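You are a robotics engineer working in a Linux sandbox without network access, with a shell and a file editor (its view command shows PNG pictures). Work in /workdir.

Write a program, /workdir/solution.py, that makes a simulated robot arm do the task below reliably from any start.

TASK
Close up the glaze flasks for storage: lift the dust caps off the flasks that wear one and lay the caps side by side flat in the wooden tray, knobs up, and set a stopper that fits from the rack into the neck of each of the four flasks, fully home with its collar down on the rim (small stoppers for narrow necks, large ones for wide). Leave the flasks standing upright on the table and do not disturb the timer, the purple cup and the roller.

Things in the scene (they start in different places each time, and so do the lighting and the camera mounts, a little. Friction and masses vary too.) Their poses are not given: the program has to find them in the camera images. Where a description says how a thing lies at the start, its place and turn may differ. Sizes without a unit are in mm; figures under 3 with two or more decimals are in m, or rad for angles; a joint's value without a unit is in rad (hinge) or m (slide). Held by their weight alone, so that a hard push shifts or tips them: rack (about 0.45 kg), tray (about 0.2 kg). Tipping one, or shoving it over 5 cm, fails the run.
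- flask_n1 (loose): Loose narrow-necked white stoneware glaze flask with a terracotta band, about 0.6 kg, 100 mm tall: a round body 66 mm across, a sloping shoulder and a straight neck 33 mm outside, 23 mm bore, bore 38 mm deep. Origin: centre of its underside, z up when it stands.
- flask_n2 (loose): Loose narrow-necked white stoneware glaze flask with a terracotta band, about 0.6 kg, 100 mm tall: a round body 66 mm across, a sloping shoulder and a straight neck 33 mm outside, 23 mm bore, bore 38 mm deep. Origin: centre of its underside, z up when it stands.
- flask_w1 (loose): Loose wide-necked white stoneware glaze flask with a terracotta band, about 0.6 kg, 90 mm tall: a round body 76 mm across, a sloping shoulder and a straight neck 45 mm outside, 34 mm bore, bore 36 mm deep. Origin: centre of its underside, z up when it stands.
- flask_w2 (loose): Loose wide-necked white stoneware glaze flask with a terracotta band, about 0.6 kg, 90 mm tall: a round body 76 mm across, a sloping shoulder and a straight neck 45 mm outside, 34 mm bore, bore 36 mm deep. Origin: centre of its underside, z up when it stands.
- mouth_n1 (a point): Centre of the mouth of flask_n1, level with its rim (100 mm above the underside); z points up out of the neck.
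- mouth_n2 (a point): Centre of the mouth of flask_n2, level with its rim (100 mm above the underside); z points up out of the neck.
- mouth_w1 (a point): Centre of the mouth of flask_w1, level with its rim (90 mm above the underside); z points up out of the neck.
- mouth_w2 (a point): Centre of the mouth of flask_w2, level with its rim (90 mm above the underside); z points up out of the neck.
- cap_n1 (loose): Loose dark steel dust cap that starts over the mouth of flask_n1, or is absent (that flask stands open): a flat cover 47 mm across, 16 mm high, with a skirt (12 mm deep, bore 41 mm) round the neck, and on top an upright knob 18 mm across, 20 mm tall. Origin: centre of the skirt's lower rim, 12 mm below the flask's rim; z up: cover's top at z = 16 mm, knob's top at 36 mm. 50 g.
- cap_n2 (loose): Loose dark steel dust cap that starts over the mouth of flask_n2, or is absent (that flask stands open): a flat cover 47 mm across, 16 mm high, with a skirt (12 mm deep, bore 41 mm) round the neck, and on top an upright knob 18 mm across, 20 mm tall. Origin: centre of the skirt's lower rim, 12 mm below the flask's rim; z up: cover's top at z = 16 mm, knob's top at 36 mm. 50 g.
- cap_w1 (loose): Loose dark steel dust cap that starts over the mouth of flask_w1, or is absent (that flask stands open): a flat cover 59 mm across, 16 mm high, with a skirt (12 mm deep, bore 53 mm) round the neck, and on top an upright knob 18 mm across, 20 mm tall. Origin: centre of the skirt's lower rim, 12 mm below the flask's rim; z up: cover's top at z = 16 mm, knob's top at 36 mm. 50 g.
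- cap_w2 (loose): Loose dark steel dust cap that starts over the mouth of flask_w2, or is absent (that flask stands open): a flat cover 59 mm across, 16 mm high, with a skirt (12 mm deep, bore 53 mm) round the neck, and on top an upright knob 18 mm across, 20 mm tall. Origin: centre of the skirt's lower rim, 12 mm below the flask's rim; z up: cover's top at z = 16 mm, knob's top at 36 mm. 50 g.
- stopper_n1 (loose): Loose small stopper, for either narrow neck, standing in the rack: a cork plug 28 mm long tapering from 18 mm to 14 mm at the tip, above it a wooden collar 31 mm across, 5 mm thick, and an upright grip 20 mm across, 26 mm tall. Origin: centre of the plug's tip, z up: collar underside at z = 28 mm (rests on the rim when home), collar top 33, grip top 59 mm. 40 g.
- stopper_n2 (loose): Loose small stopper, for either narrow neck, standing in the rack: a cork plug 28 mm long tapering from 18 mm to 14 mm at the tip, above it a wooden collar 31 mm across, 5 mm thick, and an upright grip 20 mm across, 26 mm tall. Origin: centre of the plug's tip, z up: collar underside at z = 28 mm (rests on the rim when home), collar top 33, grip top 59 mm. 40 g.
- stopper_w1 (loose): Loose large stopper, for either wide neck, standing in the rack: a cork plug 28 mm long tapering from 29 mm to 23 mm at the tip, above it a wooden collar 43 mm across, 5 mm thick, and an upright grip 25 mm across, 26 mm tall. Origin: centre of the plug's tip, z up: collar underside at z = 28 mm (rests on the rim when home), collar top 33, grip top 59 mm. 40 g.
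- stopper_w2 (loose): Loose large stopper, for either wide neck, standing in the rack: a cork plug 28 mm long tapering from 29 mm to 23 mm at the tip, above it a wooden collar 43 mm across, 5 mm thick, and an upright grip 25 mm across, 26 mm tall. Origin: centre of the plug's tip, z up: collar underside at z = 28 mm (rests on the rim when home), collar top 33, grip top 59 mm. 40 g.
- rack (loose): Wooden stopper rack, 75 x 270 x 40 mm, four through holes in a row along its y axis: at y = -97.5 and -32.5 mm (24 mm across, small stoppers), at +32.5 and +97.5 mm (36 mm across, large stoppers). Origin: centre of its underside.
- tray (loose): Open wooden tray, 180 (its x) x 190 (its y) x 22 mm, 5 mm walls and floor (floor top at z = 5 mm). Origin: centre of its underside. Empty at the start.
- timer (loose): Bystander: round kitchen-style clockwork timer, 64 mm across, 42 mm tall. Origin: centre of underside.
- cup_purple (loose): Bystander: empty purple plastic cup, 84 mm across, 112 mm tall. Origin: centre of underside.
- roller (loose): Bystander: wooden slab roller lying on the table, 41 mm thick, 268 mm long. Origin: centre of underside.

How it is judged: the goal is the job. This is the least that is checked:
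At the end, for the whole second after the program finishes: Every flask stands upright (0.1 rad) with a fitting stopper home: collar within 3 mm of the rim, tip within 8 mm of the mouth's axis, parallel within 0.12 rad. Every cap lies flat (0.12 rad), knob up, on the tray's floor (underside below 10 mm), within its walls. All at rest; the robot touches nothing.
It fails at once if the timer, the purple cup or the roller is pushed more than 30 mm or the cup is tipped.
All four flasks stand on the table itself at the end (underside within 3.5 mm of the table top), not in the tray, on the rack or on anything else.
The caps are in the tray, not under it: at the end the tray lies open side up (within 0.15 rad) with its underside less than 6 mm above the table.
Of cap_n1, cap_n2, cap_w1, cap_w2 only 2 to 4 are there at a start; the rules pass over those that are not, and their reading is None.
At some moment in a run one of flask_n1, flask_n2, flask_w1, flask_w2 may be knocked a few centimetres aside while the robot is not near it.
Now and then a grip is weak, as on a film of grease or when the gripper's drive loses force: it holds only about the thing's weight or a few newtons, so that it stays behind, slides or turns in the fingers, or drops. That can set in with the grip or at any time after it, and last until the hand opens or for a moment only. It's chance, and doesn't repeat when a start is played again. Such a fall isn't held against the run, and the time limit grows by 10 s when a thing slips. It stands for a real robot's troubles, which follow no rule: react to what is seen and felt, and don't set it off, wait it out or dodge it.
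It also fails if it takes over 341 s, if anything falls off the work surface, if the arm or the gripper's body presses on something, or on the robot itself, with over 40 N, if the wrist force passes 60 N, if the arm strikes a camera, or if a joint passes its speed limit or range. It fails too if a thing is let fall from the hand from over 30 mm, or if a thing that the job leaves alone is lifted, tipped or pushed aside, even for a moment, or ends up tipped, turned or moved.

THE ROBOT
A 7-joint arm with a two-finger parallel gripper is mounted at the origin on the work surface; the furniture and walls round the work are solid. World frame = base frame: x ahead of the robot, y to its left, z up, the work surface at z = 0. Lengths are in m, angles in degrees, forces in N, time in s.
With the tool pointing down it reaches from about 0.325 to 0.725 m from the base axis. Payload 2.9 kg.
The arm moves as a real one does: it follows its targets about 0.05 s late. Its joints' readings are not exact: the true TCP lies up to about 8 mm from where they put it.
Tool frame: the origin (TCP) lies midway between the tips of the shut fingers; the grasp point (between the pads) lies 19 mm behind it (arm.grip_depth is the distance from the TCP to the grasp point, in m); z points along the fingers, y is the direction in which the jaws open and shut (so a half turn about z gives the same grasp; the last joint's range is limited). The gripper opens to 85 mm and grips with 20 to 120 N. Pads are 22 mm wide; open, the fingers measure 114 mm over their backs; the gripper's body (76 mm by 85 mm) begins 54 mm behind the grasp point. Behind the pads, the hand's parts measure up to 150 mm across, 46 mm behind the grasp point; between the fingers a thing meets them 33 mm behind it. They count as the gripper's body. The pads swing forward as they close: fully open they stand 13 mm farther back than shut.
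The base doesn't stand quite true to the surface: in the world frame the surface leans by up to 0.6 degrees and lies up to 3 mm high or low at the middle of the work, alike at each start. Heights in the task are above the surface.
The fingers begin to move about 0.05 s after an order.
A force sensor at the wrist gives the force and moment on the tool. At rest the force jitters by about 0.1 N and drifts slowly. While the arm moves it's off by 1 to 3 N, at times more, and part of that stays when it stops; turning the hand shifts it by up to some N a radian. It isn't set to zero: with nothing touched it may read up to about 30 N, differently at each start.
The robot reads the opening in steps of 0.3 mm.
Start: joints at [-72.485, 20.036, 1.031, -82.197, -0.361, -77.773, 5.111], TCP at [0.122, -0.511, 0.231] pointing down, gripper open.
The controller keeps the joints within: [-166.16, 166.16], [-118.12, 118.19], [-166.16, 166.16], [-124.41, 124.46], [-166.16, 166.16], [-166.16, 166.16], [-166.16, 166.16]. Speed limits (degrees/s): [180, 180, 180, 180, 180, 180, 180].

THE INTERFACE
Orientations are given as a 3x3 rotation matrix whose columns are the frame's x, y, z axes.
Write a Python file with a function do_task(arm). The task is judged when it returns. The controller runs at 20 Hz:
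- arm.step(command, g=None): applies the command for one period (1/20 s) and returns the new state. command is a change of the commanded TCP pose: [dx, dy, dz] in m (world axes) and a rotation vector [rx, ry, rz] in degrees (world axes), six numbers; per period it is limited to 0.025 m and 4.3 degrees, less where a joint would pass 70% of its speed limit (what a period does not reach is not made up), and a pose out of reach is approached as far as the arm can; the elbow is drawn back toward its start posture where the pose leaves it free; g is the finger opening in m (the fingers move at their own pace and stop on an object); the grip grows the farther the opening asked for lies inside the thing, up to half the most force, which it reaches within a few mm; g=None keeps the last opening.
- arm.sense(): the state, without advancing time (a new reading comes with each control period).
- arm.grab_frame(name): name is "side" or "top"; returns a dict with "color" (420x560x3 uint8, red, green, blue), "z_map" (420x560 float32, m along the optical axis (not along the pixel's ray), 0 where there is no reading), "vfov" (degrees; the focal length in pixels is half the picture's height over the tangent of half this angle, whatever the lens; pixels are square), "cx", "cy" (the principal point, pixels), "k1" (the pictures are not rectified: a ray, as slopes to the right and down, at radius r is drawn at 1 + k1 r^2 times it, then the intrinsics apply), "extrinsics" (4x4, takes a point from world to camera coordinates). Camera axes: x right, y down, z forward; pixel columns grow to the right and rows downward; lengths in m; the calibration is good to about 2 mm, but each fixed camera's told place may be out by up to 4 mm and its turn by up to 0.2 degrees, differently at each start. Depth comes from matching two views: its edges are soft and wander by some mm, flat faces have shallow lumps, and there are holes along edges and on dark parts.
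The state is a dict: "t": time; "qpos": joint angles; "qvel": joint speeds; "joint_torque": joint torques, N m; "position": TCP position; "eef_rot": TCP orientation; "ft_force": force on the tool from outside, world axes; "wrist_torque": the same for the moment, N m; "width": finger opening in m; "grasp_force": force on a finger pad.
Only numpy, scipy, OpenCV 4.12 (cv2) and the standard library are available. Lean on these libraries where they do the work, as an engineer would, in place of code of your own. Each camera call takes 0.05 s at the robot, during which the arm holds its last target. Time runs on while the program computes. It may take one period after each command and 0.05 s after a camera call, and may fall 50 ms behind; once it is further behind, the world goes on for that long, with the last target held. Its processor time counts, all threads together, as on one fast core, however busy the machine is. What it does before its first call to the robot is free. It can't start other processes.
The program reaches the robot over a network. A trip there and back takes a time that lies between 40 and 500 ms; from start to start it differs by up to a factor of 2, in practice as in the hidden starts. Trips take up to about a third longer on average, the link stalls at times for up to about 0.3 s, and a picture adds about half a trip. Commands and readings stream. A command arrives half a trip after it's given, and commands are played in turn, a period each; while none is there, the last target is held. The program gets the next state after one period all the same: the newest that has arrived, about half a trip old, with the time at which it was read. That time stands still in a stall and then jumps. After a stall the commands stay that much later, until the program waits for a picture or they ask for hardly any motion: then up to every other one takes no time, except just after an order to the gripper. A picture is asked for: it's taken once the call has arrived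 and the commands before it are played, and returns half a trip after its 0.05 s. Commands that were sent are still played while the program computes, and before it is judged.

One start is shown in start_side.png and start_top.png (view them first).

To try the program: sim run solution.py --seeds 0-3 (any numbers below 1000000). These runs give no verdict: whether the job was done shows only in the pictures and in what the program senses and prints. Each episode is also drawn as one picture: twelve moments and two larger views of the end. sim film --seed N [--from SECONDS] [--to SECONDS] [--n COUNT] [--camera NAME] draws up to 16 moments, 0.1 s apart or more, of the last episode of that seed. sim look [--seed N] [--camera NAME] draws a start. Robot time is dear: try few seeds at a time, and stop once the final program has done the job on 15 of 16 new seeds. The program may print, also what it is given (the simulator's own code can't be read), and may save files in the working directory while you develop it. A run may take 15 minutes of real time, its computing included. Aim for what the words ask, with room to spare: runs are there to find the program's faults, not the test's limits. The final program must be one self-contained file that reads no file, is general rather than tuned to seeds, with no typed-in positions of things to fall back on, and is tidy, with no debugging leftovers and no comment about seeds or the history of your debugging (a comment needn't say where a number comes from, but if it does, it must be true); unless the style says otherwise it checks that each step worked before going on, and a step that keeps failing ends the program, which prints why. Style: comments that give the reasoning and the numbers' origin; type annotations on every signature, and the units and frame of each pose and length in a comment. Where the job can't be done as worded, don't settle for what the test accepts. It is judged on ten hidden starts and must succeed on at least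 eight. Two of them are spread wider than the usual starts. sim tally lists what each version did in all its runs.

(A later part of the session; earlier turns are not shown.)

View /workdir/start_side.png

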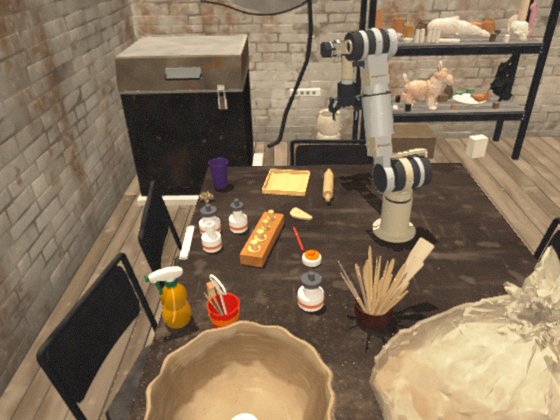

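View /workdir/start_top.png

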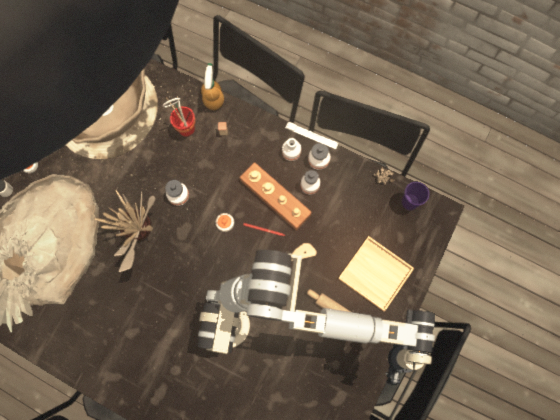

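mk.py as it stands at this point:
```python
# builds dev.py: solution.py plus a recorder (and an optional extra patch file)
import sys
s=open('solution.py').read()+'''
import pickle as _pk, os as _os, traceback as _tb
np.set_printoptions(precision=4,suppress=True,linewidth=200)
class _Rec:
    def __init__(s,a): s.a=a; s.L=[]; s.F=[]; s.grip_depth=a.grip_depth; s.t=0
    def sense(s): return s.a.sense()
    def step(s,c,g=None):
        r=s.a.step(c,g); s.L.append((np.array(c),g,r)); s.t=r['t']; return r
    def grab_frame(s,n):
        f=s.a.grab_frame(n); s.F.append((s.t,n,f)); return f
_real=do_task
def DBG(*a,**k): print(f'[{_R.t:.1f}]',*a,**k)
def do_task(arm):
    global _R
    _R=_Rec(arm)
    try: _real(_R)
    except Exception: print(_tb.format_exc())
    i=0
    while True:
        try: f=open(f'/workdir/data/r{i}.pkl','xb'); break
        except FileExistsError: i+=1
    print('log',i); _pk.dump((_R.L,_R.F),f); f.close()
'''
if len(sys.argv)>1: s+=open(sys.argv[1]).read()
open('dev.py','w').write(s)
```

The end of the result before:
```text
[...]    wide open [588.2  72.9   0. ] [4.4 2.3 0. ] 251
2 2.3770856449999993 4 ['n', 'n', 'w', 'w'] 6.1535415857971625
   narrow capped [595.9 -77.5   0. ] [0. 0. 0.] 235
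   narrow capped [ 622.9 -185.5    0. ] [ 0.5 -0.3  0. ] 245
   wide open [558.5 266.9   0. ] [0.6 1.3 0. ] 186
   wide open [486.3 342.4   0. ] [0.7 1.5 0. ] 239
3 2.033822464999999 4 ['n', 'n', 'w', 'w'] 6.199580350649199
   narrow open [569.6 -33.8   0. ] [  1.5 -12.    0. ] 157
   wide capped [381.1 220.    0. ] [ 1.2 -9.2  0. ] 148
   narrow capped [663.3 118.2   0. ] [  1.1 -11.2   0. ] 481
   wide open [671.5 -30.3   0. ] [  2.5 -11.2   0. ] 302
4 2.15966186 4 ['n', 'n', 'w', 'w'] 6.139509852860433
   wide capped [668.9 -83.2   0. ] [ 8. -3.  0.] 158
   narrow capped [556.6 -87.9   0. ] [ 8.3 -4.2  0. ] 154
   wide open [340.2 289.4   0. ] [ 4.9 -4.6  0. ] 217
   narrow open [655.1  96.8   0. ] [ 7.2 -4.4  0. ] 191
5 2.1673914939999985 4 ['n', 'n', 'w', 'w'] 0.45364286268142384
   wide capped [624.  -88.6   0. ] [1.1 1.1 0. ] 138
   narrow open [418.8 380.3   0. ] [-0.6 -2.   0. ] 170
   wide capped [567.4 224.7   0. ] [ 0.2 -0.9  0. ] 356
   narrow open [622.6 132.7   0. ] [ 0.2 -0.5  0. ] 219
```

```bash
cd /workdir; python3 mk.py; time sim run dev.py --seeds 0-1 | grep -v chk
```

```text
seed 0: ran (95.25 s, 3.47 s of it while the program computed)
  peaks (forces smoothed over 0.04 s; joint_speed as a share of its limit): {'wrist_N': 21.42, 'joint_speed': 0.4}
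  printed:
    [2.1]
       survey
       Flask(size=Size(name='wide', body=76, body_top=41, neck_foot=56, neck=45, bore=34, rim=90, cover=59, tip=23, plug=29, collar=43, grip=25), pos=array([ 0.6556, -0.1174,  0.    ]), state='capped')
       Flask(size=Size(name='narrow', body=66, body_top=46, neck_foot=62, neck=33, bore=23, rim=100, cover=47, tip=14, plug=18, collar=31, grip=20), pos=array([0.5614, 0.0859, 0.    ]), state='capped')
       Flask(size=Size(name='narrow', body=66, body_top=46, neck_foot=62, neck=33, bore=23, rim=100, cover=47, tip=14, plug=18, collar=31, grip=20), pos=array([0.6493, 0.1932, 0.    ]), state='capped')
       Flask(size=Size(name='wide', body=76, body_top=41, neck_foot=56, neck=45, bore=34, rim=90, cover=59, tip=23, plug=29, collar=43, grip=25), pos=array([0.3613, 0.3271, 0.    ]), state='capped')
       4
    [10.3] dz 0.0017090162797502063
    [25.4] feel -0.3219999999999994
    [35.5] feel 0.0
    [35.5] felt Flask(size=Size(name='narrow', body=66, body_top=46, neck_foot=62, neck=33, bore=23, rim=100, cover=47, tip=14, plug=18, collar=31, grip=20), pos=array([0.5614, 0.0859, 0.    ]), state='capped') pred (array([0., 0.]), 0.00670820393249937) meas [-0.0001  0.0002] 0.026653896628217124
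    [42.3] gripped 0.03854030828328179 None 0.015512000000000001 59.51095640659332
    [50.3] cap down -0.001048698117671911 0.015512000000000001 60.84473133087158
    [54.1] Step failed: a flask has moved
    [60.0]
       survey
       Flask(size=Size(name='wide', body=76, body_top=41, neck_foot=56, neck=45, bore=34, rim=90, cover=59, tip=23, plug=29, collar=43, grip=25), pos=array([ 0.6565, -0.1179,  0.    ]), state='open')
       Flask(size=Size(name='narrow', body=66, body_top=46, neck_foot=62, neck=33, bore=23, rim=100, cover=47, tip=14, plug=18, collar=31, grip=20), pos=array([0.503 , 0.0906, 0.    ]), state='capped')
       Flask(size=Size(name='narrow', body=66, body_top=46, neck_foot=62, neck=33, bore=23, rim=100, cover=47, tip=14, plug=18, collar=31, grip=20), pos=array([0.6491, 0.193 , 0.    ]), state='capped')
       Flask(size=Size(name='wide', body=76, body_top=41, neck_foot=56, neck=45, bore=34, rim=90, cover=59, tip=23, plug=29, collar=43, grip=25), pos=array([0.3612, 0.327 , 0.    ]), state='capped')
       4
    [68.4] gripped 0.036644714526729016 None 0.015235 58.520269989967346
    [76.2] cap down -0.0009564018463752155 0.014958 60.68269729614258
    [84.8] gripped 0.047963519345280765 None 0.015512000000000001 59.51201856136322
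    [86.1] Step failed: the fingers stand at 11 mm, not at the 18 mm of the thing to be held
    [90.8] Step failed: two narrow and two wide flasks are not to be seen standing
    [90.8] Step failed: two narrow and two wide flasks are not to be seen standing
    Gave up
    log 0
seed 1: ran (221.42 s, 4.44 s of it while the program computed)
  peaks (forces smoothed over 0.04 s; joint_speed as a share of its limit): {'wrist_N': 24.56, 'joint_speed': 0.41}
  printed:
    [2.3]
       survey
       Flask(size=Size(name='narrow', body=66, body_top=46, neck_foot=62, neck=33, bore=23, rim=100, cover=47, tip=14, plug=18, collar=31, grip=20), pos=array([ 0.5696, -0.0338,  0.    ]), state='open')
       Flask(size=Size(name='wide', body=76, body_top=41, neck_foot=56, neck=45, bore=34, rim=90, cover=59, tip=23, plug=29, collar=43, grip=25), pos=array([ 0.6715, -0.0303,  0.    ]), state='open')
       Flask(size=Size(name='narrow', body=66, body_top=46, neck_foot=62, neck=33, bore=23, rim=100, cover=47, tip=14, plug=18, collar=31, grip=20), pos=array([0.6633, 0.1182, 0.    ]), state='capped')
       Flask(size=Size(name='wide', body=76, body_top=41, neck_foot=56, neck=45, bore=34, rim=90, cover=59, tip=23, plug=29, collar=43, grip=25), pos=array([0.3811, 0.22  , 0.    ]), state='capped')
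       4
    [11.0] dz 0.006316720556719676
    [24.5] feel -0.3970000000000015
    [31.7] feel 10.7845
    [31.7] felt Flask(size=Size(name='narrow', body=66, body_top=46, neck_foot=62, neck=33, bore=23, rim=100, cover=47, tip=14, plug=18, collar=31, grip=20), pos=array([ 0.5696, -0.0338,  0.    ]), state='open') pred (array([0., 0.]), 0.00670820393249937) meas [ 0.0067 -0.0072] 0.01686009688581315
    [40.6] gripped 0.05432365489959656 None 0.015235 59.01354253292084
    [48.4] cap down 0.0005650031036493891 0.015235 60.7151734828949
    [53.5] Step failed: a flask has moved
    [60.2]
       survey
       Flask(size=Size(name='narrow', body=66, body_top=46, neck_foot=62, neck=33, bore=23, rim=100, cover=47, tip=14, plug=18, collar=31, grip=20), pos=array([ 0.5686, -0.0333,  0.    ]), state='stoppered')
       Flask(size=Size(name='wide', body=76, body_top=41, neck_foot=56, neck=45, bore=34, rim=90, cover=59, tip=23, plug=29, collar=43, grip=25), pos=array([0.6338, 0.0274, 0.    ]), state='open')
       Flask(size=Size(name='narrow', body=66, body_top=46, neck_foot=62, neck=33, bore=23, rim=100, cover=47, tip=14, plug=18, collar=31, grip=20), pos=array([0.6627, 0.1185, 0.    ]), state='stoppered')
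       Flask(size=Size(name='wide', body=76, body_top=41, neck_foot=56, neck=45, bore=34, rim=90, cover=59, tip=23, plug=29, collar=43, grip=25), pos=array([0.3812, 0.2202, 0.    ]), state='capped')
       4
    [68.5] gripped 0.04851847386532887 None 0.015235 58.736273646354675
    [77.8] cap down 0.0006391434248009809 0.015235 61.16792857646942
    [83.5]
       survey
       Flask(size=Size(name='narrow', body=66, body_top=46, neck_foot=62, neck=33, bore=23, rim=100, cover=47, tip=14, plug=18, collar=31, grip=20), pos=array([ 0.5688, -0.0334,  0.    ]), state='open')
       Flask(size=Size(name='wide', body=76, body_top=41, neck_foot=56, neck=45, bore=34, rim=90, cover=59, tip=23, plug=29, collar=43, grip=25), pos=array([0.6338, 0.0274, 0.    ]), state='open')
       Flask(size=Size(name='narrow', body=66, body_top=46, neck_foot=62, neck=33, bore=23, rim=100, cover=47, tip=14, plug=18, collar=31, grip=20), pos=array([0.6624, 0.1183, 0.    ]), state='open')
       Flask(size=Size(name='wide', body=76, body_top=41, neck_foot=56, neck=45, bore=34, rim=90, cover=59, tip=23, plug=29, collar=43, grip=25), pos=array([0.3817, 0.2212, 0.    ]), state='open')
       4
    [94.8] feel 0.07550000000000265
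    [101.5] feel 0.6295000000000016
    [101.5] felt Flask(size=Size(name='wide', body=76, body_top=41, neck_foot=56, neck=45, bore=34, rim=90, cover=59, tip=23, plug=29, collar=43, grip=25), pos=array([0.6338, 0.0274, 0.    ]), state='open') pred (array([ 0.0066, -0.0071]), 0.0009570364657851108) meas [ 0.0069 -0.0064] 0.009885298233583459
    [112.7] feel 0.0
    [118.9] feel 0.0
    [118.9] felt Flask(size=Size(name='narrow', body=66, body_top=46, neck_foot=62, neck=33, bore=23, rim=100, cover=47, tip=14, plug=18, collar=31, grip=20), pos=array([0.6624, 0.1183, 0.    ]), state='open') pred (array([ 0.0068, -0.0064]), 0.000987509956481214) meas [ 0.0063 -0.0052] 0.019413200012195833
    [130.4] feel 0.0
    [138.3] feel -0.35250000000000214
    [138.3] felt Flask(size=Size(name='wide', body=76, body_top=41, neck_foot=56, neck=45, bore=34, rim=90, cover=59, tip=23, plug=29, collar=43, grip=25), pos=array([0.3817, 0.2212, 0.    ]), state='open') pred (array([ 0.0061, -0.0057]), 0.0020752211522092794) meas [ 0.0053 -0.0048] 0.040706975900768425
    [145.3] gripped 0.008221048001220858 None 0.022991 58.68678689002991
    [154.8] insert 0 0 -0.006189957925973863 0.024653 14.735662078019232
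    [163.0] gripped 0.0035726376532124043 None 0.017728 58.45686435699463
    [175.2] insert 0 0 0.00031076275857565283 0.017728 60.02295434474945
    [182.2] gripped 0.006659504872656395 None 0.022991 58.56885552406311
    [193.2] insert 0 0 0.001565008535208759 0.022991 60.126882791519165
    [201.9] gripped 0.007541416422918548 None 0.017728 58.49173843860626
    [213.2] insert 0 0 0.0002927692012930083 0.017728 60.273767709732056
    [219.9]
       survey
       Flask(size=Size(name='narrow', body=66, body_top=46, neck_foot=62, neck=33, bore=23, rim=100, cover=47, tip=14, plug=18, collar=31, grip=20), pos=array([ 0.5693, -0.0331,  0.    ]), state='stoppered')
       Flask(size=Size(name='wide', body=76, body_top=41, neck_foot=56, neck=45, bore=34, rim=90, cover=59, tip=23, plug=29, collar=43, grip=25), pos=array([0.635 , 0.0283, 0.    ]), state='stoppered')
       Flask(size=Size(name='narrow', body=66, body_top=46, neck_foot=62, neck=33, bore=23, rim=100, cover=47, tip=14, plug=18, collar=31, grip=20), pos=array([0.6634, 0.1197, 0.    ]), state='stoppered')
       Flask(size=Size(name='wide', body=76, body_top=41, neck_foot=56, neck=45, bore=34, rim=90, cover=59, tip=23, plug=29, collar=43, grip=25), pos=array([0.3814, 0.2211, 0.    ]), state='stoppered')
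       0
    Done
    log 1
seed 0 drawn, picture: /workdir/pics/film_9_0.png
seed 1 drawn, picture: /workdir/pics/film_9_1.png
2 run

real	9m2.934s
user	0m0.038s
sys	0m0.012s
```

View /workdir/pics/film_9_0.png

```bash
cd /workdir; cat > lg.py <<'E'
import pickle,numpy as np,sys
np.set_printoptions(precision=2,suppress=True,linewidth=200)
L,F=pickle.load(open(f'data/r{sys.argv[1]}.pkl','rb')); a,b=map(float,sys.argv[2:4]); k=int(sys.argv[4]) if len(sys.argv)>4 else 1
G=0
for i,(c,g,s) in enumerate(L):
    G=G if g is None else g
    if a<=s['t']<=b and i%k==0: print(f"{s['t']:.2f}",c[:3]*1e3,s['position']*1e3,s['ft_force'],f"g{G*1e3:.1f} w{s['width']*1e3:.1f} f{s['grasp_force']:.2f}")
E
python3 lg.py 0 83.5 86.2; echo; python3 lg.py 1 14 32 5; echo; python3 lg.py 1 144 156 4; python3 lg.py 0 24.4 25.5
```

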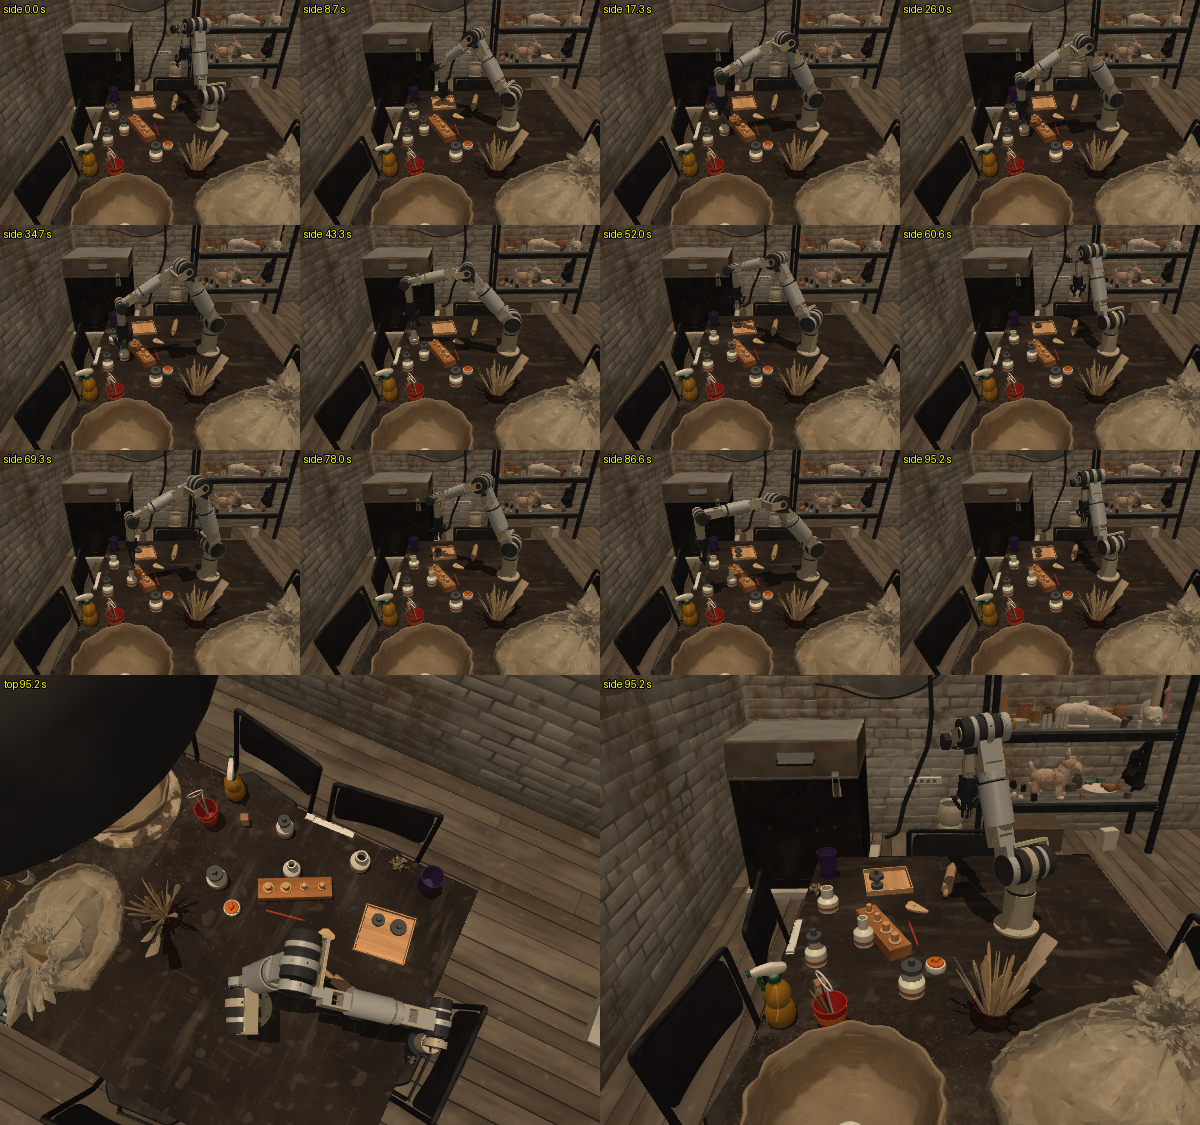

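```text
83.50 [ 0.    0.   -1.25] [650.8  193.75 130.44] [  2.28   6.41 -10.6 ] g44.0 w44.0 f0.00
83.55 [ 0.    0.   -1.25] [651.37 193.96 129.71] [  2.84   6.48 -10.25] g44.0 w44.0 f0.00
83.60 [ 0.    0.   -1.25] [651.48 193.87 128.54] [  2.34   6.05 -10.7 ] g44.0 w44.0 f0.00
83.65 [ 0.    0.   -1.25] [651.04 193.81 126.84] [  2.52   5.85 -10.82] g44.0 w44.0 f0.00
83.70 [ 0.    0.   -1.25] [650.64 193.72 125.16] [  2.34   6.13 -10.68] g44.0 w44.0 f0.00
83.75 [ 0.    0.   -1.25] [650.3  193.64 123.54] [  2.34   6.22 -10.69] g44.0 w44.0 f0.00
83.80 [ 0.    0.   -1.25] [650.05 193.56 122.03] [  3.02   6.14 -10.67] g44.0 w44.0 f0.00
83.85 [ 0.    0.   -1.25] [649.84 193.52 120.62] [  2.53   6.31 -10.94] g44.0 w44.0 f0.00
83.89 [ 0.    0.   -1.25] [649.72 193.48 119.48] [  2.69   6.31 -10.62] g44.0 w44.0 f0.00
83.95 [ 0.    0.   -1.25] [649.53 193.47 117.87] [  2.28   6.32 -10.76] g44.0 w44.0 f0.00
84.00 [ 0.    0.   -1.25] [649.49 193.34 116.56] [  2.5    6.16 -10.73] g44.0 w44.0 f0.00
84.05 [ 0.    0.   -1.25] [649.43 193.33 115.28] [  2.49   6.42 -10.64] g44.0 w44.0 f0.00
84.10 [ 0.    0.   -0.75] [649.34 193.3  113.94] [  2.37   6.34 -11.01] g44.0 w44.0 f0.00
84.15 [0. 0. 0.] [649.31 193.31 112.62] [  2.6    6.24 -11.  ] g44.0 w44.0 f0.00
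84.20 [0. 0. 0.] [649.25 193.29 111.39] [  2.74   6.01 -10.71] g44.0 w44.0 f0.00
84.24 [0. 0. 0.] [649.17 193.29 110.56] [  2.53   6.35 -11.08] g44.0 w44.0 f0.00
84.30 [0. 0. 0.] [649.12 193.3  110.18] [  2.72   6.3  -10.9 ] g44.0 w44.0 f0.00
84.35 [0. 0. 0.] [649.11 193.26 110.23] [  2.38   6.21 -10.73] g44.0 w44.0 f0.00
84.40 [0. 0. 0.] [649.01 193.25 110.18] [  2.4    6.1  -10.76] g11.0 w44.0 f0.00
84.44 [0. 0. 0.] [648.98 193.23 110.21] [  2.51   6.34 -10.63] g11.0 w44.0 f0.00
84.50 [0. 0. 0.] [648.89 193.23 110.22] [  2.18   6.17 -10.56] g11.0 w44.0 f0.00
84.55 [0. 0. 0.] [648.85 193.22 110.23] [  2.65   6.56 -10.82] g11.0 w40.4 f0.00
84.60 [0. 0. 0.] [648.8  193.22 110.22] [  2.41   6.4  -10.83] g11.0 w33.2 f0.00
84.65 [0. 0. 0.] [648.73 193.15 110.05] [  2.54   6.31 -10.81] g11.0 w25.8 f0.00
84.70 [0. 0. 0.] [648.61 193.1  109.78] [  2.61   6.36 -10.91] g11.0 w18.3 f0.15
84.75 [0. 0. 0.] [648.64 192.97 110.05] [ 2.09  6.08 -9.68] g11.0 w15.5 f59.10
84.78 [0. 0. 0.] [648.61 192.95 110.03] [ 2.49  5.84 -9.01] g11.0 w15.5 f59.48
84.85 [0. 0. 0.] [648.6  193.03 110.04] [ 2.35  6.55 -7.26] g11.0 w15.5 f59.51
84.90 [0.   0.   0.51] [648.58 192.99 110.02] [ 2.73  6.34 -7.41] g11.0 w15.5 f59.52
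84.93 [0.   0.   1.43] [648.58 192.99 110.03] [ 2.98  6.25 -7.99] g11.0 w15.5 f59.50
85.00 [0.   0.   2.19] [648.28 192.96 109.76] [ 2.26  5.87 -9.16] g11.0 w17.2 f18.16
85.05 [0.   0.   2.81] [648.26 193.02 109.57] [  2.81   5.94 -10.55] g11.0 w17.7 f6.07
85.10 [0.   0.   3.27] [648.35 193.19 109.83] [  2.69   6.16 -11.18] g11.0 w17.7 f4.27
85.14 [0.   0.   3.57] [648.29 193.31 110.85] [  2.42   5.96 -10.96] g11.0 w17.7 f4.09
85.19 [0.   0.   3.72] [648.28 193.26 112.55] [  2.23   6.36 -11.34] g11.0 w17.7 f3.77
85.24 [0.   0.   3.72] [648.23 193.03 114.46] [  2.33   6.49 -11.69] g11.0 w17.7 f3.42
85.30 [0.   0.   3.57] [648.06 192.73 117.3 ] [  2.12   5.96 -12.18] g11.0 w17.7 f2.85
85.34 [0.   0.   3.27] [648.17 192.52 120.61] [  2.11   5.89 -11.5 ] g11.0 w17.7 f2.87
85.40 [0.   0.   2.81] [648.64 192.3  126.17] [  1.99   6.7  -10.9 ] g11.0 w16.9 f3.98
85.45 [0.   0.   2.19] [649.07 192.05 131.01] [  3.     6.04 -11.03] g11.0 w11.6 f0.00
85.50 [0.   0.   1.43] [649.32 191.88 135.41] [  2.38   6.06 -10.75] g11.0 w11.1 f0.00
85.55 [0.   0.   0.51] [649.53 191.69 139.14] [  2.24   5.73 -10.7 ] g11.0 w11.1 f0.00
85.60 [0.   0.   1.08] [649.62 191.69 142.01] [  2.65   6.29 -10.26] g11.0 w11.1 f0.00
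85.65 [0.   0.   2.97] [649.62 191.97 143.95] [  2.43   5.97 -10.47] g11.0 w11.1 f0.00
85.70 [0.   0.   4.49] [649.44 192.42 144.96] [  2.63   6.27 -10.72] g11.0 w11.1 f0.00
85.75 [0.   0.   5.63] [649.03 192.73 145.76] [  2.57   6.25 -11.29] g11.0 w11.1 f0.00
85.80 [0.   0.   6.39] [648.69 192.85 147.81] [  2.44   6.05 -11.49] g11.0 w11.1 f0.00
85.85 [0.   0.   6.77] [648.69 193.01 152.02] [  2.74   6.06 -12.16] g11.0 w11.1 f0.00
85.90 [0.   0.   6.77] [648.79 193.31 157.82] [  2.68   6.33 -11.6 ] g11.0 w11.1 f0.00
85.95 [0.   0.   6.39] [648.86 193.79 164.49] [  2.98   5.75 -11.53] g11.0 w11.1 f0.00
86.00 [0.   0.   5.63] [648.85 194.18 171.47] [  2.79   5.7  -10.66] g11.0 w11.1 f0.00
86.05 [0.   0.   4.49] [648.82 194.59 178.46] [  2.5    6.59 -11.12] g11.0 w11.1 f0.00
86.10 [0.   0.   2.97] [648.74 194.98 185.06] [  2.12   6.67 -11.31] g11.0 w11.1 f0.00
86.14 [0.   0.   1.08] [648.68 195.28 190.04] [  2.62   6.4  -11.32] g11.0 w11.1 f0.00
86.19 [ 0.06 -0.38  0.  ] [648.58 195.64 194.99] [  2.4    6.69 -10.57] g11.0 w11.1 f0.00

14.49 [ 0.    0.   -3.02] [569.57 -32.13 200.82] [ 1.19 -5.71 -2.73] g69.0 w69.0 f0.00
14.75 [ 0.   -0.   -8.25] [570.65 -37.25 197.37] [ 1.71 -6.15 -1.82] g69.0 w69.0 f0.00
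15.00 [ 0.    0.   -6.01] [570.77 -36.76 162.44] [ 1.68 -6.4  -2.08] g69.0 w69.0 f0.00
15.25 [0. 0. 0.] [570.45 -37.11 125.01] [ 1.19 -6.41 -3.48] g69.0 w69.0 f0.00
15.50 [0. 0. 0.] [569.84 -34.72 116.21] [ 1.38 -6.09 -2.95] g69.0 w69.0 f0.00
15.73 [0. 0. 0.] [569.48 -33.82 116.26] [ 1.31 -5.84 -3.03] g69.0 w69.0 f0.00
15.97 [0. 0. 0.] [568.94 -33.7  115.56] [ 1.19 -5.99 -2.84] g69.0 w69.0 f0.00
16.24 [0. 0. 0.] [568.48 -33.67 115.17] [ 0.96 -5.92 -2.59] g69.0 w69.0 f0.00
16.49 [0. 0. 0.] [568.12 -33.69 114.92] [ 0.93 -5.92 -2.56] g69.0 w69.0 f0.00
16.75 [0. 0. 0.] [568.86 -33.65 115.42] [ 0.89 -5.88 -2.46] g69.0 w69.0 f0.00
17.00 [0. 0. 0.] [569.28 -33.69 115.74] [ 1.1  -5.89 -2.57] g69.0 w69.0 f0.00
17.25 [ 0.    0.   -1.25] [569.43 -33.65 115.82] [ 1.2  -5.95 -2.82] g69.0 w69.0 f0.00
17.49 [ 0.    0.   -1.25] [569.58 -33.7  115.12] [ 1.12 -6.06 -2.76] g69.0 w69.0 f0.00
17.75 [ 0.    0.   -1.25] [571.43 -33.68 109.69] [ 1.29 -5.85 -2.48] g69.0 w69.0 f0.00
17.99 [ 0.    0.   -1.25] [569.96 -33.66 102.5 ] [ 1.2  -5.86 -2.88] g69.0 w69.0 f0.00
18.25 [ 0.    0.   -1.25] [569.52 -33.64  95.72] [ 1.52 -6.13 -2.38] g69.0 w69.0 f0.00
18.50 [0. 0. 0.] [569.38 -33.64  89.37] [ 0.97 -5.91 -2.44] g69.0 w69.0 f0.00
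18.75 [0. 0. 0.] [569.23 -33.63  84.5 ] [ 1.37 -6.08 -2.61] g69.0 w69.0 f0.00
18.99 [0. 0. 0.] [569.15 -33.69  84.61] [ 1.54 -5.9  -2.73] g69.0 w69.0 f0.00
19.25 [0. 0. 0.] [569.01 -33.65  84.57] [ 1.39 -6.25 -2.45] g69.0 w69.0 f0.00
19.49 [0. 0. 0.] [568.81 -33.66  84.21] [ 1.59 -6.1  -2.69] g67.8 w69.0 f0.00
19.74 [0. 0. 0.] [568.69 -33.68  84.18] [ 1.21 -6.28 -2.66] g65.8 w67.9 f0.00
19.98 [0. 0. 0.] [568.62 -33.65  84.12] [ 1.24 -6.22 -2.84] g63.8 w65.9 f0.00
20.24 [0. 0. 0.] [568.51 -33.68  84.07] [ 1.26 -6.26 -2.93] g61.8 w63.7 f0.00
20.50 [0. 0. 0.] [569.33 -33.62  84.67] [ 1.3  -5.95 -2.91] g59.9 w61.8 f0.00
20.75 [0. 0. 0.] [569.44 -33.65  84.78] [ 1.31 -6.2  -2.94] g57.9 w59.8 f0.00
21.00 [0. 0. 0.] [569.44 -33.66  84.61] [ 1.2  -6.07 -2.82] g55.9 w57.9 f0.00
21.25 [0. 0. 0.] [569.37 -33.66  84.53] [ 1.59 -6.1  -2.82] g53.9 w56.0 f0.00
21.50 [0. 0. 0.] [569.34 -33.69  84.56] [ 1.13 -6.15 -2.58] g51.9 w54.0 f0.00
21.74 [0. 0. 0.] [569.67 -33.68  84.85] [ 1.07 -6.13 -2.69] g49.9 w52.1 f0.00
21.99 [0. 0. 0.] [569.64 -33.67  84.86] [ 1.31 -6.06 -2.71] g48.0 w49.9 f0.00
22.25 [0. 0. 0.] [569.61 -33.7   84.86] [ 1.36 -5.9  -2.82] g46.0 w47.9 f0.00
22.50 [0. 0. 0.] [569.57 -33.68  84.85] [ 1.19 -5.94 -2.74] g44.0 w46.0 f0.00
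22.75 [0. 0. 0.] [569.46 -33.67  84.88] [ 1.33 -6.04 -2.63] g42.0 w44.0 f0.00
23.00 [0. 0. 0.] [569.25 -33.68  84.53] [ 1.21 -6.08 -2.69] g40.1 w42.1 f0.00
23.24 [0. 0. 0.] [569.2  -33.67  84.52] [ 1.33 -6.07 -2.66] g38.1 w40.2 f0.00
23.49 [0. 0. 0.] [569.23 -33.63  84.54] [ 1.43 -6.12 -2.59] g36.1 w38.2 f0.00
23.75 [0. 0. 0.] [569.19 -33.67  84.56] [ 1.31 -5.83 -2.68] g34.1 w36.0 f0.00
24.00 [0. 0. 0.] [569.36 -33.5   84.64] [ 1.86 -5.32 -2.8 ] g32.2 w34.1 f0.17
24.24 [0. 0. 0.] [569.52 -33.44  84.81] [ 1.64 -5.71 -1.56] g69.0 w32.4 f16.86
24.49 [0. 0. 0.] [569.55 -33.97  84.98] [ 1.78 -5.7  -2.42] g69.0 w59.0 f0.00
24.73 [0. 0. 0.] [569.39 -33.97  84.78] [ 1.57 -5.64 -2.89] g69.0 w69.0 f0.00
25.00 [0.01 0.01 0.  ] [570.64 -32.07  84.25] [ 1.66 -6.14 -2.79] g69.0 w69.0 f0.00
25.25 [0.01 0.01 0.  ] [570.69 -32.01  82.15] [ 1.37 -5.79 -2.62] g69.0 w69.0 f0.00
25.48 [0.01 0.01 0.  ] [570.5  -32.09  82.08] [ 1.26 -5.99 -2.98] g69.0 w69.0 f0.00
25.74 [0.01 0.01 0.  ] [570.39 -32.12  82.06] [ 1.25 -6.04 -3.16] g69.0 w69.0 f0.00
26.00 [0. 0. 0.] [570.48 -32.11  82.03] [ 0.86 -5.16 -2.46] g69.0 w69.0 f0.00
26.25 [0. 0. 0.] [570.18 -34.37  82.02] [ 1.69 -5.36 -3.07] g69.0 w69.0 f0.00
26.50 [0. 0. 0.] [569.8  -35.46  82.28] [ 0.9  -5.07 -3.25] g69.0 w69.0 f0.00
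26.75 [0. 0. 0.] [568.81 -34.84  83.69] [ 0.9  -5.32 -2.82] g69.0 w69.0 f0.00
26.99 [0. 0. 0.] [567.22 -33.88  83.4 ] [ 0.76 -4.96 -3.  ] g69.0 w69.0 f0.00
27.25 [0. 0. 0.] [569.22 -33.62  85.36] [ 0.88 -5.25 -2.63] g69.0 w69.0 f0.00
27.50 [0. 0. 0.] [570.01 -33.18  86.84] [ 0.71 -5.34 -2.8 ] g69.0 w69.0 f0.00
27.74 [0. 0. 0.] [570.31 -29.99  85.9 ] [ 0.8  -5.18 -2.46] g69.0 w69.0 f0.00
28.00 [0. 0. 0.] [569.84 -32.07  84.95] [ 0.96 -5.32 -2.61] g69.0 w69.0 f0.00
28.24 [0. 0. 0.] [569.59 -34.84  84.76] [ 1.04 -5.37 -2.78] g69.0 w69.0 f0.00
28.50 [0. 0. 0.] [569.68 -33.68  84.72] [ 1.2  -5.21 -2.7 ] g69.0 w69.0 f0.00
28.74 [0. 0. 0.] [569.72 -33.4   84.67] [ 1.02 -5.12 -2.72] g68.6 w69.0 f0.00
28.99 [0. 0. 0.] [569.75 -33.46  84.7 ] [ 1.08 -5.27 -2.87] g66.6 w69.0 f0.00
29.25 [0. 0. 0.] [569.8  -33.41  84.7 ] [ 1.15 -5.27 -2.82] g65.3 w67.0 f0.00
29.50 [0. 0. 0.] [569.82 -33.43  84.69] [ 1.11 -5.24 -2.93] g63.7 w65.9 f0.00
29.75 [0. 0. 0.] [569.85 -33.46  84.67] [ 1.25 -5.25 -2.74] g61.9 w64.0 f0.00
30.00 [0. 0. 0.] [569.62 -33.47  84.71] [ 1.21 -5.18 -3.05] g60.5 w62.3 f0.00
30.25 [0. 0. 0.] [569.58 -33.46  84.72] [ 1.03 -5.2  -2.78] g58.7 w60.9 f0.00
30.50 [0. 0. 0.] [569.57 -33.5   84.72] [ 1.04 -5.17 -2.76] g57.3 w59.3 f0.00
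30.75 [0. 0. 0.] [569.57 -33.48  84.71] [ 0.99 -5.22 -2.82] g55.7 w57.6 f0.00
31.00 [0. 0. 0.] [569.56 -33.5   84.71] [ 1.27 -5.17 -2.91] g54.0 w56.2 f0.00
31.24 [0. 0. 0.] [569.82 -33.74  84.89] [ 1.62 -5.73 -2.36] g52.3 w54.6 f0.49
31.50 [0. 0. 0.] [570.02 -34.06  85.15] [ 2.09 -6.72 -0.95] g69.0 w52.9 f0.87
31.75 [0.   0.   1.03] [569.17 -32.69  84.44] [ 0.97 -5.26 -2.84] g69.0 w69.0 f0.00
31.98 [0.   0.   8.14] [568.82 -33.29  84.33] [ 1.11 -5.06 -2.84] g69.0 w69.0 f0.00

144.05 [ 0.    0.   -1.25] [470.85  41.58  68.22] [ 1.22 -5.6  -2.49] g51.0 w51.0 f0.00
144.24 [ 0.    0.   -1.25] [470.65  41.52  63.  ] [ 1.53 -5.58 -2.71] g51.0 w51.0 f0.00
144.47 [0. 0. 0.] [470.6   41.52  57.28] [ 1.52 -5.32 -2.26] g51.0 w51.0 f0.00
144.67 [0. 0. 0.] [470.48  41.49  53.61] [ 1.36 -5.5  -2.42] g51.0 w51.0 f0.00
144.87 [0. 0. 0.] [470.69  41.51  53.51] [ 1.55 -5.57 -2.64] g18.0 w51.0 f0.00
145.07 [0. 0. 0.] [470.26  41.46  53.11] [ 1.19 -5.65 -2.43] g18.0 w30.2 f0.00
145.27 [0. 0. 0.] [470.37  41.45  53.31] [ 1.11 -5.18  3.86] g18.0 w23.0 f58.69
145.45 [0.   0.   2.81] [470.38  41.43  52.98] [ 1.37 -5.1  -1.48] g18.0 w24.1 f19.06
145.66 [0.   0.   3.72] [469.08  41.14  54.76] [ 1.52 -5.97 -3.16] g18.0 w24.1 f18.09
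145.85 [0.   0.   2.19] [468.03  40.94  68.38] [ 1.09 -5.54 -2.77] g18.0 w24.1 f18.09
146.07 [0.   0.   3.15] [470.02  41.51  84.57] [ 1.65 -5.87 -2.84] g18.0 w24.1 f18.10
146.25 [0.   0.   8.59] [470.08  41.45  89.51] [ 1.34 -5.18 -4.01] g18.0 w24.1 f18.10
146.45 [0.   0.   9.68] [470.22  41.42 110.36] [ 0.77 -6.14 -3.73] g18.0 w24.1 f18.10
146.67 [0.   0.   6.42] [470.54  41.49 150.92] [ 2.03 -5.69 -2.44] g18.0 w24.1 f18.10
146.86 [-0.28  1.18  0.  ] [470.77  41.53 184.8 ] [ 1.2  -5.79 -2.06] g18.0 w24.1 f18.10
147.07 [-2.45  8.52  0.  ] [470.73  41.57 200.57] [ 1.57 -6.04 -2.47] g18.0 w24.1 f18.10
147.27 [-4.68 11.85  0.  ] [468.48  57.1  202.27] [ 1.82 -6.58 -2.57] g18.0 w24.1 f18.10
147.46 [-6.13 11.44  0.  ] [453.76  99.93 201.21] [ 1.2  -5.1  -3.04] g18.0 w24.1 f18.09
147.66 [-5.48  8.08  0.  ] [432.14 148.33 201.37] [ 0.63 -5.73 -3.54] g18.0 w24.1 f18.09
147.87 [-2.    2.59  0.  ] [405.22 194.38 201.51] [ 0.67 -6.08 -2.73] g18.0 w24.1 f18.09
148.45 [ 0.    0.   -4.35] [387.17 217.78 200.41] [ 0.81 -4.99 -2.88] g18.0 w24.1 f18.10
148.64 [ 0.    0.   -6.55] [388.15 215.82 196.54] [ 1.   -6.01 -1.61] g18.0 w24.1 f18.11
148.83 [ 0.    0.   -2.88] [387.54 216.11 173.29] [ 0.74 -5.41 -2.4 ] g18.0 w24.1 f18.11
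149.05 [0. 0. 0.] [387.38 215.74 150.28] [ 1.55 -5.37 -3.66] g18.0 w24.1 f18.10
149.25 [0. 0. 0.] [387.12 215.63 147.35] [ 1.12 -5.19 -2.78] g18.0 w24.1 f18.10
149.44 [0. 0. 0.] [386.27 215.53 146.55] [ 1.3  -5.42 -2.69] g18.0 w24.1 f18.09
149.65 [0. 0. 0.] [385.58 215.24 145.92] [ 0.84 -5.66 -3.12] g18.0 w24.1 f18.08
149.85 [0. 0. 0.] [386.61 216.04 146.73] [ 1.21 -5.42 -3.03] g18.0 w24.1 f18.08
150.05 [0. 0. 0.] [387.02 216.29 147.03] [ 1.21 -5.46 -3.15] g18.0 w24.1 f18.08
150.22 [0. 0. 0.] [387.15 216.38 147.14] [ 1.26 -5.39 -2.76] g18.0 w24.1 f18.08
150.43 [ 0.    0.   -0.65] [387.24 216.43 147.2 ] [ 1.32 -5.51 -2.82] g18.0 w24.1 f18.08
150.65 [ 0.    0.   -0.65] [387.05 216.31 146.72] [ 1.1 -5.4 -2.8] g18.0 w24.1 f18.08
150.85 [ 0.    0.   -0.65] [388.06 217.05 145.05] [ 1.31 -5.21 -2.75] g18.0 w24.1 f18.09
151.03 [ 0.    0.   -0.65] [388.52 217.36 142.81] [ 1.37 -5.19 -3.06] g18.0 w24.1 f18.10
151.25 [ 0.    0.   -0.65] [387.57 216.63 139.1 ] [ 1.18 -5.11 -2.64] g18.0 w24.1 f18.10
151.45 [ 0.    0.   -0.65] [387.24 216.44 136.2 ] [ 1.26 -5.12 -3.06] g18.0 w24.1 f18.10
151.65 [ 0.    0.   -0.65] [387.12 216.38 133.52] [ 1.15 -5.31 -2.99] g18.0 w24.1 f18.10
151.85 [ 0.    0.   -0.65] [387.09 216.32 130.86] [ 1.37 -5.25 -2.92] g18.0 w24.1 f18.10
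152.04 [ 0.    0.   -0.65] [387.09 216.31 128.36] [ 1.43 -5.17 -2.49] g18.0 w24.1 f18.09
152.25 [ 0.    0.   -0.65] [387.07 216.3  125.66] [ 1.15 -5.58 -2.69] g18.0 w24.1 f18.10
152.44 [ 0.    0.   -0.65] [387.06 216.29 123.17] [ 0.99 -5.42 -2.94] g18.0 w24.1 f18.10
152.65 [ 0.    0.   -0.65] [387.11 216.32 120.49] [ 1.04 -5.59 -2.9 ] g18.0 w24.1 f18.10
152.85 [ 0.    0.   -0.65] [387.05 216.31 117.86] [ 1.56 -5.06 -2.79] g18.0 w24.1 f18.10
153.05 [ 0.    0.   -0.65] [387.06 216.33 115.26] [ 1.23 -5.12 -2.83] g18.0 w24.1 f18.09
153.25 [ 0.    0.   -0.65] [387.06 216.34 112.67] [ 1.13 -5.31 -3.06] g18.0 w24.1 f18.10
153.45 [ 0.    0.   -0.65] [387.09 216.33 110.07] [ 1.4  -5.28 -2.69] g18.0 w24.1 f18.10
153.64 [ 0.    0.   -0.65] [387.07 216.3  107.57] [ 1.14 -5.58 -2.65] g18.0 w24.1 f18.10
153.84 [ 0.    0.   -0.65] [387.05 216.33 104.95] [ 1.28 -5.49 -3.03] g18.0 w24.1 f18.10
154.05 [ 0.    0.   -0.65] [387.1  216.32 102.28] [ 0.86 -5.27 -2.02] g18.0 w24.1 f18.15
154.25 [ 0.    0.   -0.65] [387.3  216.42  99.97] [ 1.11 -5.1  -0.5 ] g18.0 w24.1 f19.82
154.45 [ 0.    0.   -0.65] [387.18 216.38  97.21] [ 1.15 -5.11 -0.44] g18.0 w24.1 f21.73
154.65 [0. 0. 0.] [387.59 216.44  96.64] [-0.94 -6.18 15.98] g18.0 w24.7 f19.76
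154.85 [0. 0. 0.] [388.3  216.63  96.7 ] [ 2.42 -4.67  9.85] g43.0 w24.7 f14.33
155.05 [0. 0. 0.] [388.23 216.62  96.72] [ 2.27 -4.3  10.08] g43.0 w24.7 f16.24
155.25 [0. 0. 0.] [384.81 218.95  95.98] [ 1.18 -5.42 -2.95] g43.0 w42.9 f0.00
155.45 [0.   0.   5.03] [384.91 217.42  96.09] [ 1.15 -5.48 -2.61] g43.0 w42.9 f0.00
155.65 [0.   0.   9.22] [384.6  215.1  100.36] [ 1.24 -5.33 -3.19] g43.0 w42.9 f0.00
155.84 [0.   0.   8.62] [386.81 213.86 128.48] [ 0.53 -4.92 -3.14] g43.0 w42.9 f0.00
24.43 [0. 0. 0.] [561.44  86.04  80.54] [  2.84   5.41 -10.76] g49.1 w50.1 f0.02
24.48 [0. 0. 0.] [561.42  85.99  80.56] [  2.59   5.44 -10.87] g48.7 w49.9 f0.02
24.52 [0. 0. 0.] [561.43  86.04  80.57] [  2.67   5.51 -10.8 ] g48.3 w49.9 f0.05
24.57 [0. 0. 0.] [561.42  86.02  80.58] [  2.71   5.52 -10.98] g47.9 w49.9 f0.04
24.62 [0. 0. 0.] [561.43  86.01  80.58] [  2.91   5.49 -10.8 ] g47.5 w49.9 f0.04
24.68 [0. 0. 0.] [561.42  86.01  80.57] [  2.97   5.56 -10.8 ] g47.4 w49.9 f0.03
24.72 [0. 0. 0.] [561.42  85.96  80.59] [  2.52   5.52 -10.96] g47.4 w49.6 f0.10
24.77 [0. 0. 0.] [561.41  85.92  80.56] [  2.47   5.54 -10.95] g47.1 w49.3 f0.01
24.82 [0. 0. 0.] [561.68  85.96  80.79] [  2.66   5.6  -11.19] g46.8 w48.8 f0.03
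24.88 [0. 0. 0.] [561.77  85.99  80.83] [  2.64   5.55 -10.93] g46.4 w48.5 f0.02
24.93 [0. 0. 0.] [561.7   86.12  80.87] [  2.56   5.59 -10.87] g46.0 w47.9 f0.10
24.98 [0. 0. 0.] [561.74  86.15  80.9 ] [ 2.45  5.39 -9.46] g45.6 w47.6 f2.54
25.02 [0. 0. 0.] [561.75  86.12  80.94] [ 2.44  5.6  -9.08] g83.0 w47.4 f4.35
25.07 [0. 0. 0.] [561.78  86.14  80.95] [ 2.42  5.53 -9.28] g83.0 w47.4 f4.62
25.12 [0. 0. 0.] [561.76  86.13  80.95] [ 2.27  5.56 -8.92] g83.0 w47.4 f7.02
25.18 [0. 0. 0.] [561.74  86.09  80.97] [ 2.22  5.58 -8.25] g83.0 w47.1 f10.63
25.22 [0. 0. 0.] [561.71  86.13  80.98] [ 2.35  5.68 -6.81] g83.0 w46.8 f14.83
25.27 [0. 0. 0.] [561.75  86.17  81.08] [ 2.28  5.69 -6.12] g83.0 w46.5 f21.59
25.32 [0. 0. 0.] [561.71  86.15  81.15] [ 2.08  6.04 -7.86] g83.0 w46.3 f30.90
25.38 [0. 0. 0.] [561.76  86.13  81.04] [  2.61   5.58 -11.15] g83.0 w47.6 f2.29
25.43 [0. 0. 0.] [561.7   86.06  80.74] [  2.49   5.58 -11.23] g83.0 w54.6 f0.00
25.48 [-0.  0.  0.] [561.74  86.09  80.78] [  2.76   5.81 -10.99] g83.0 w61.8 f0.00
```

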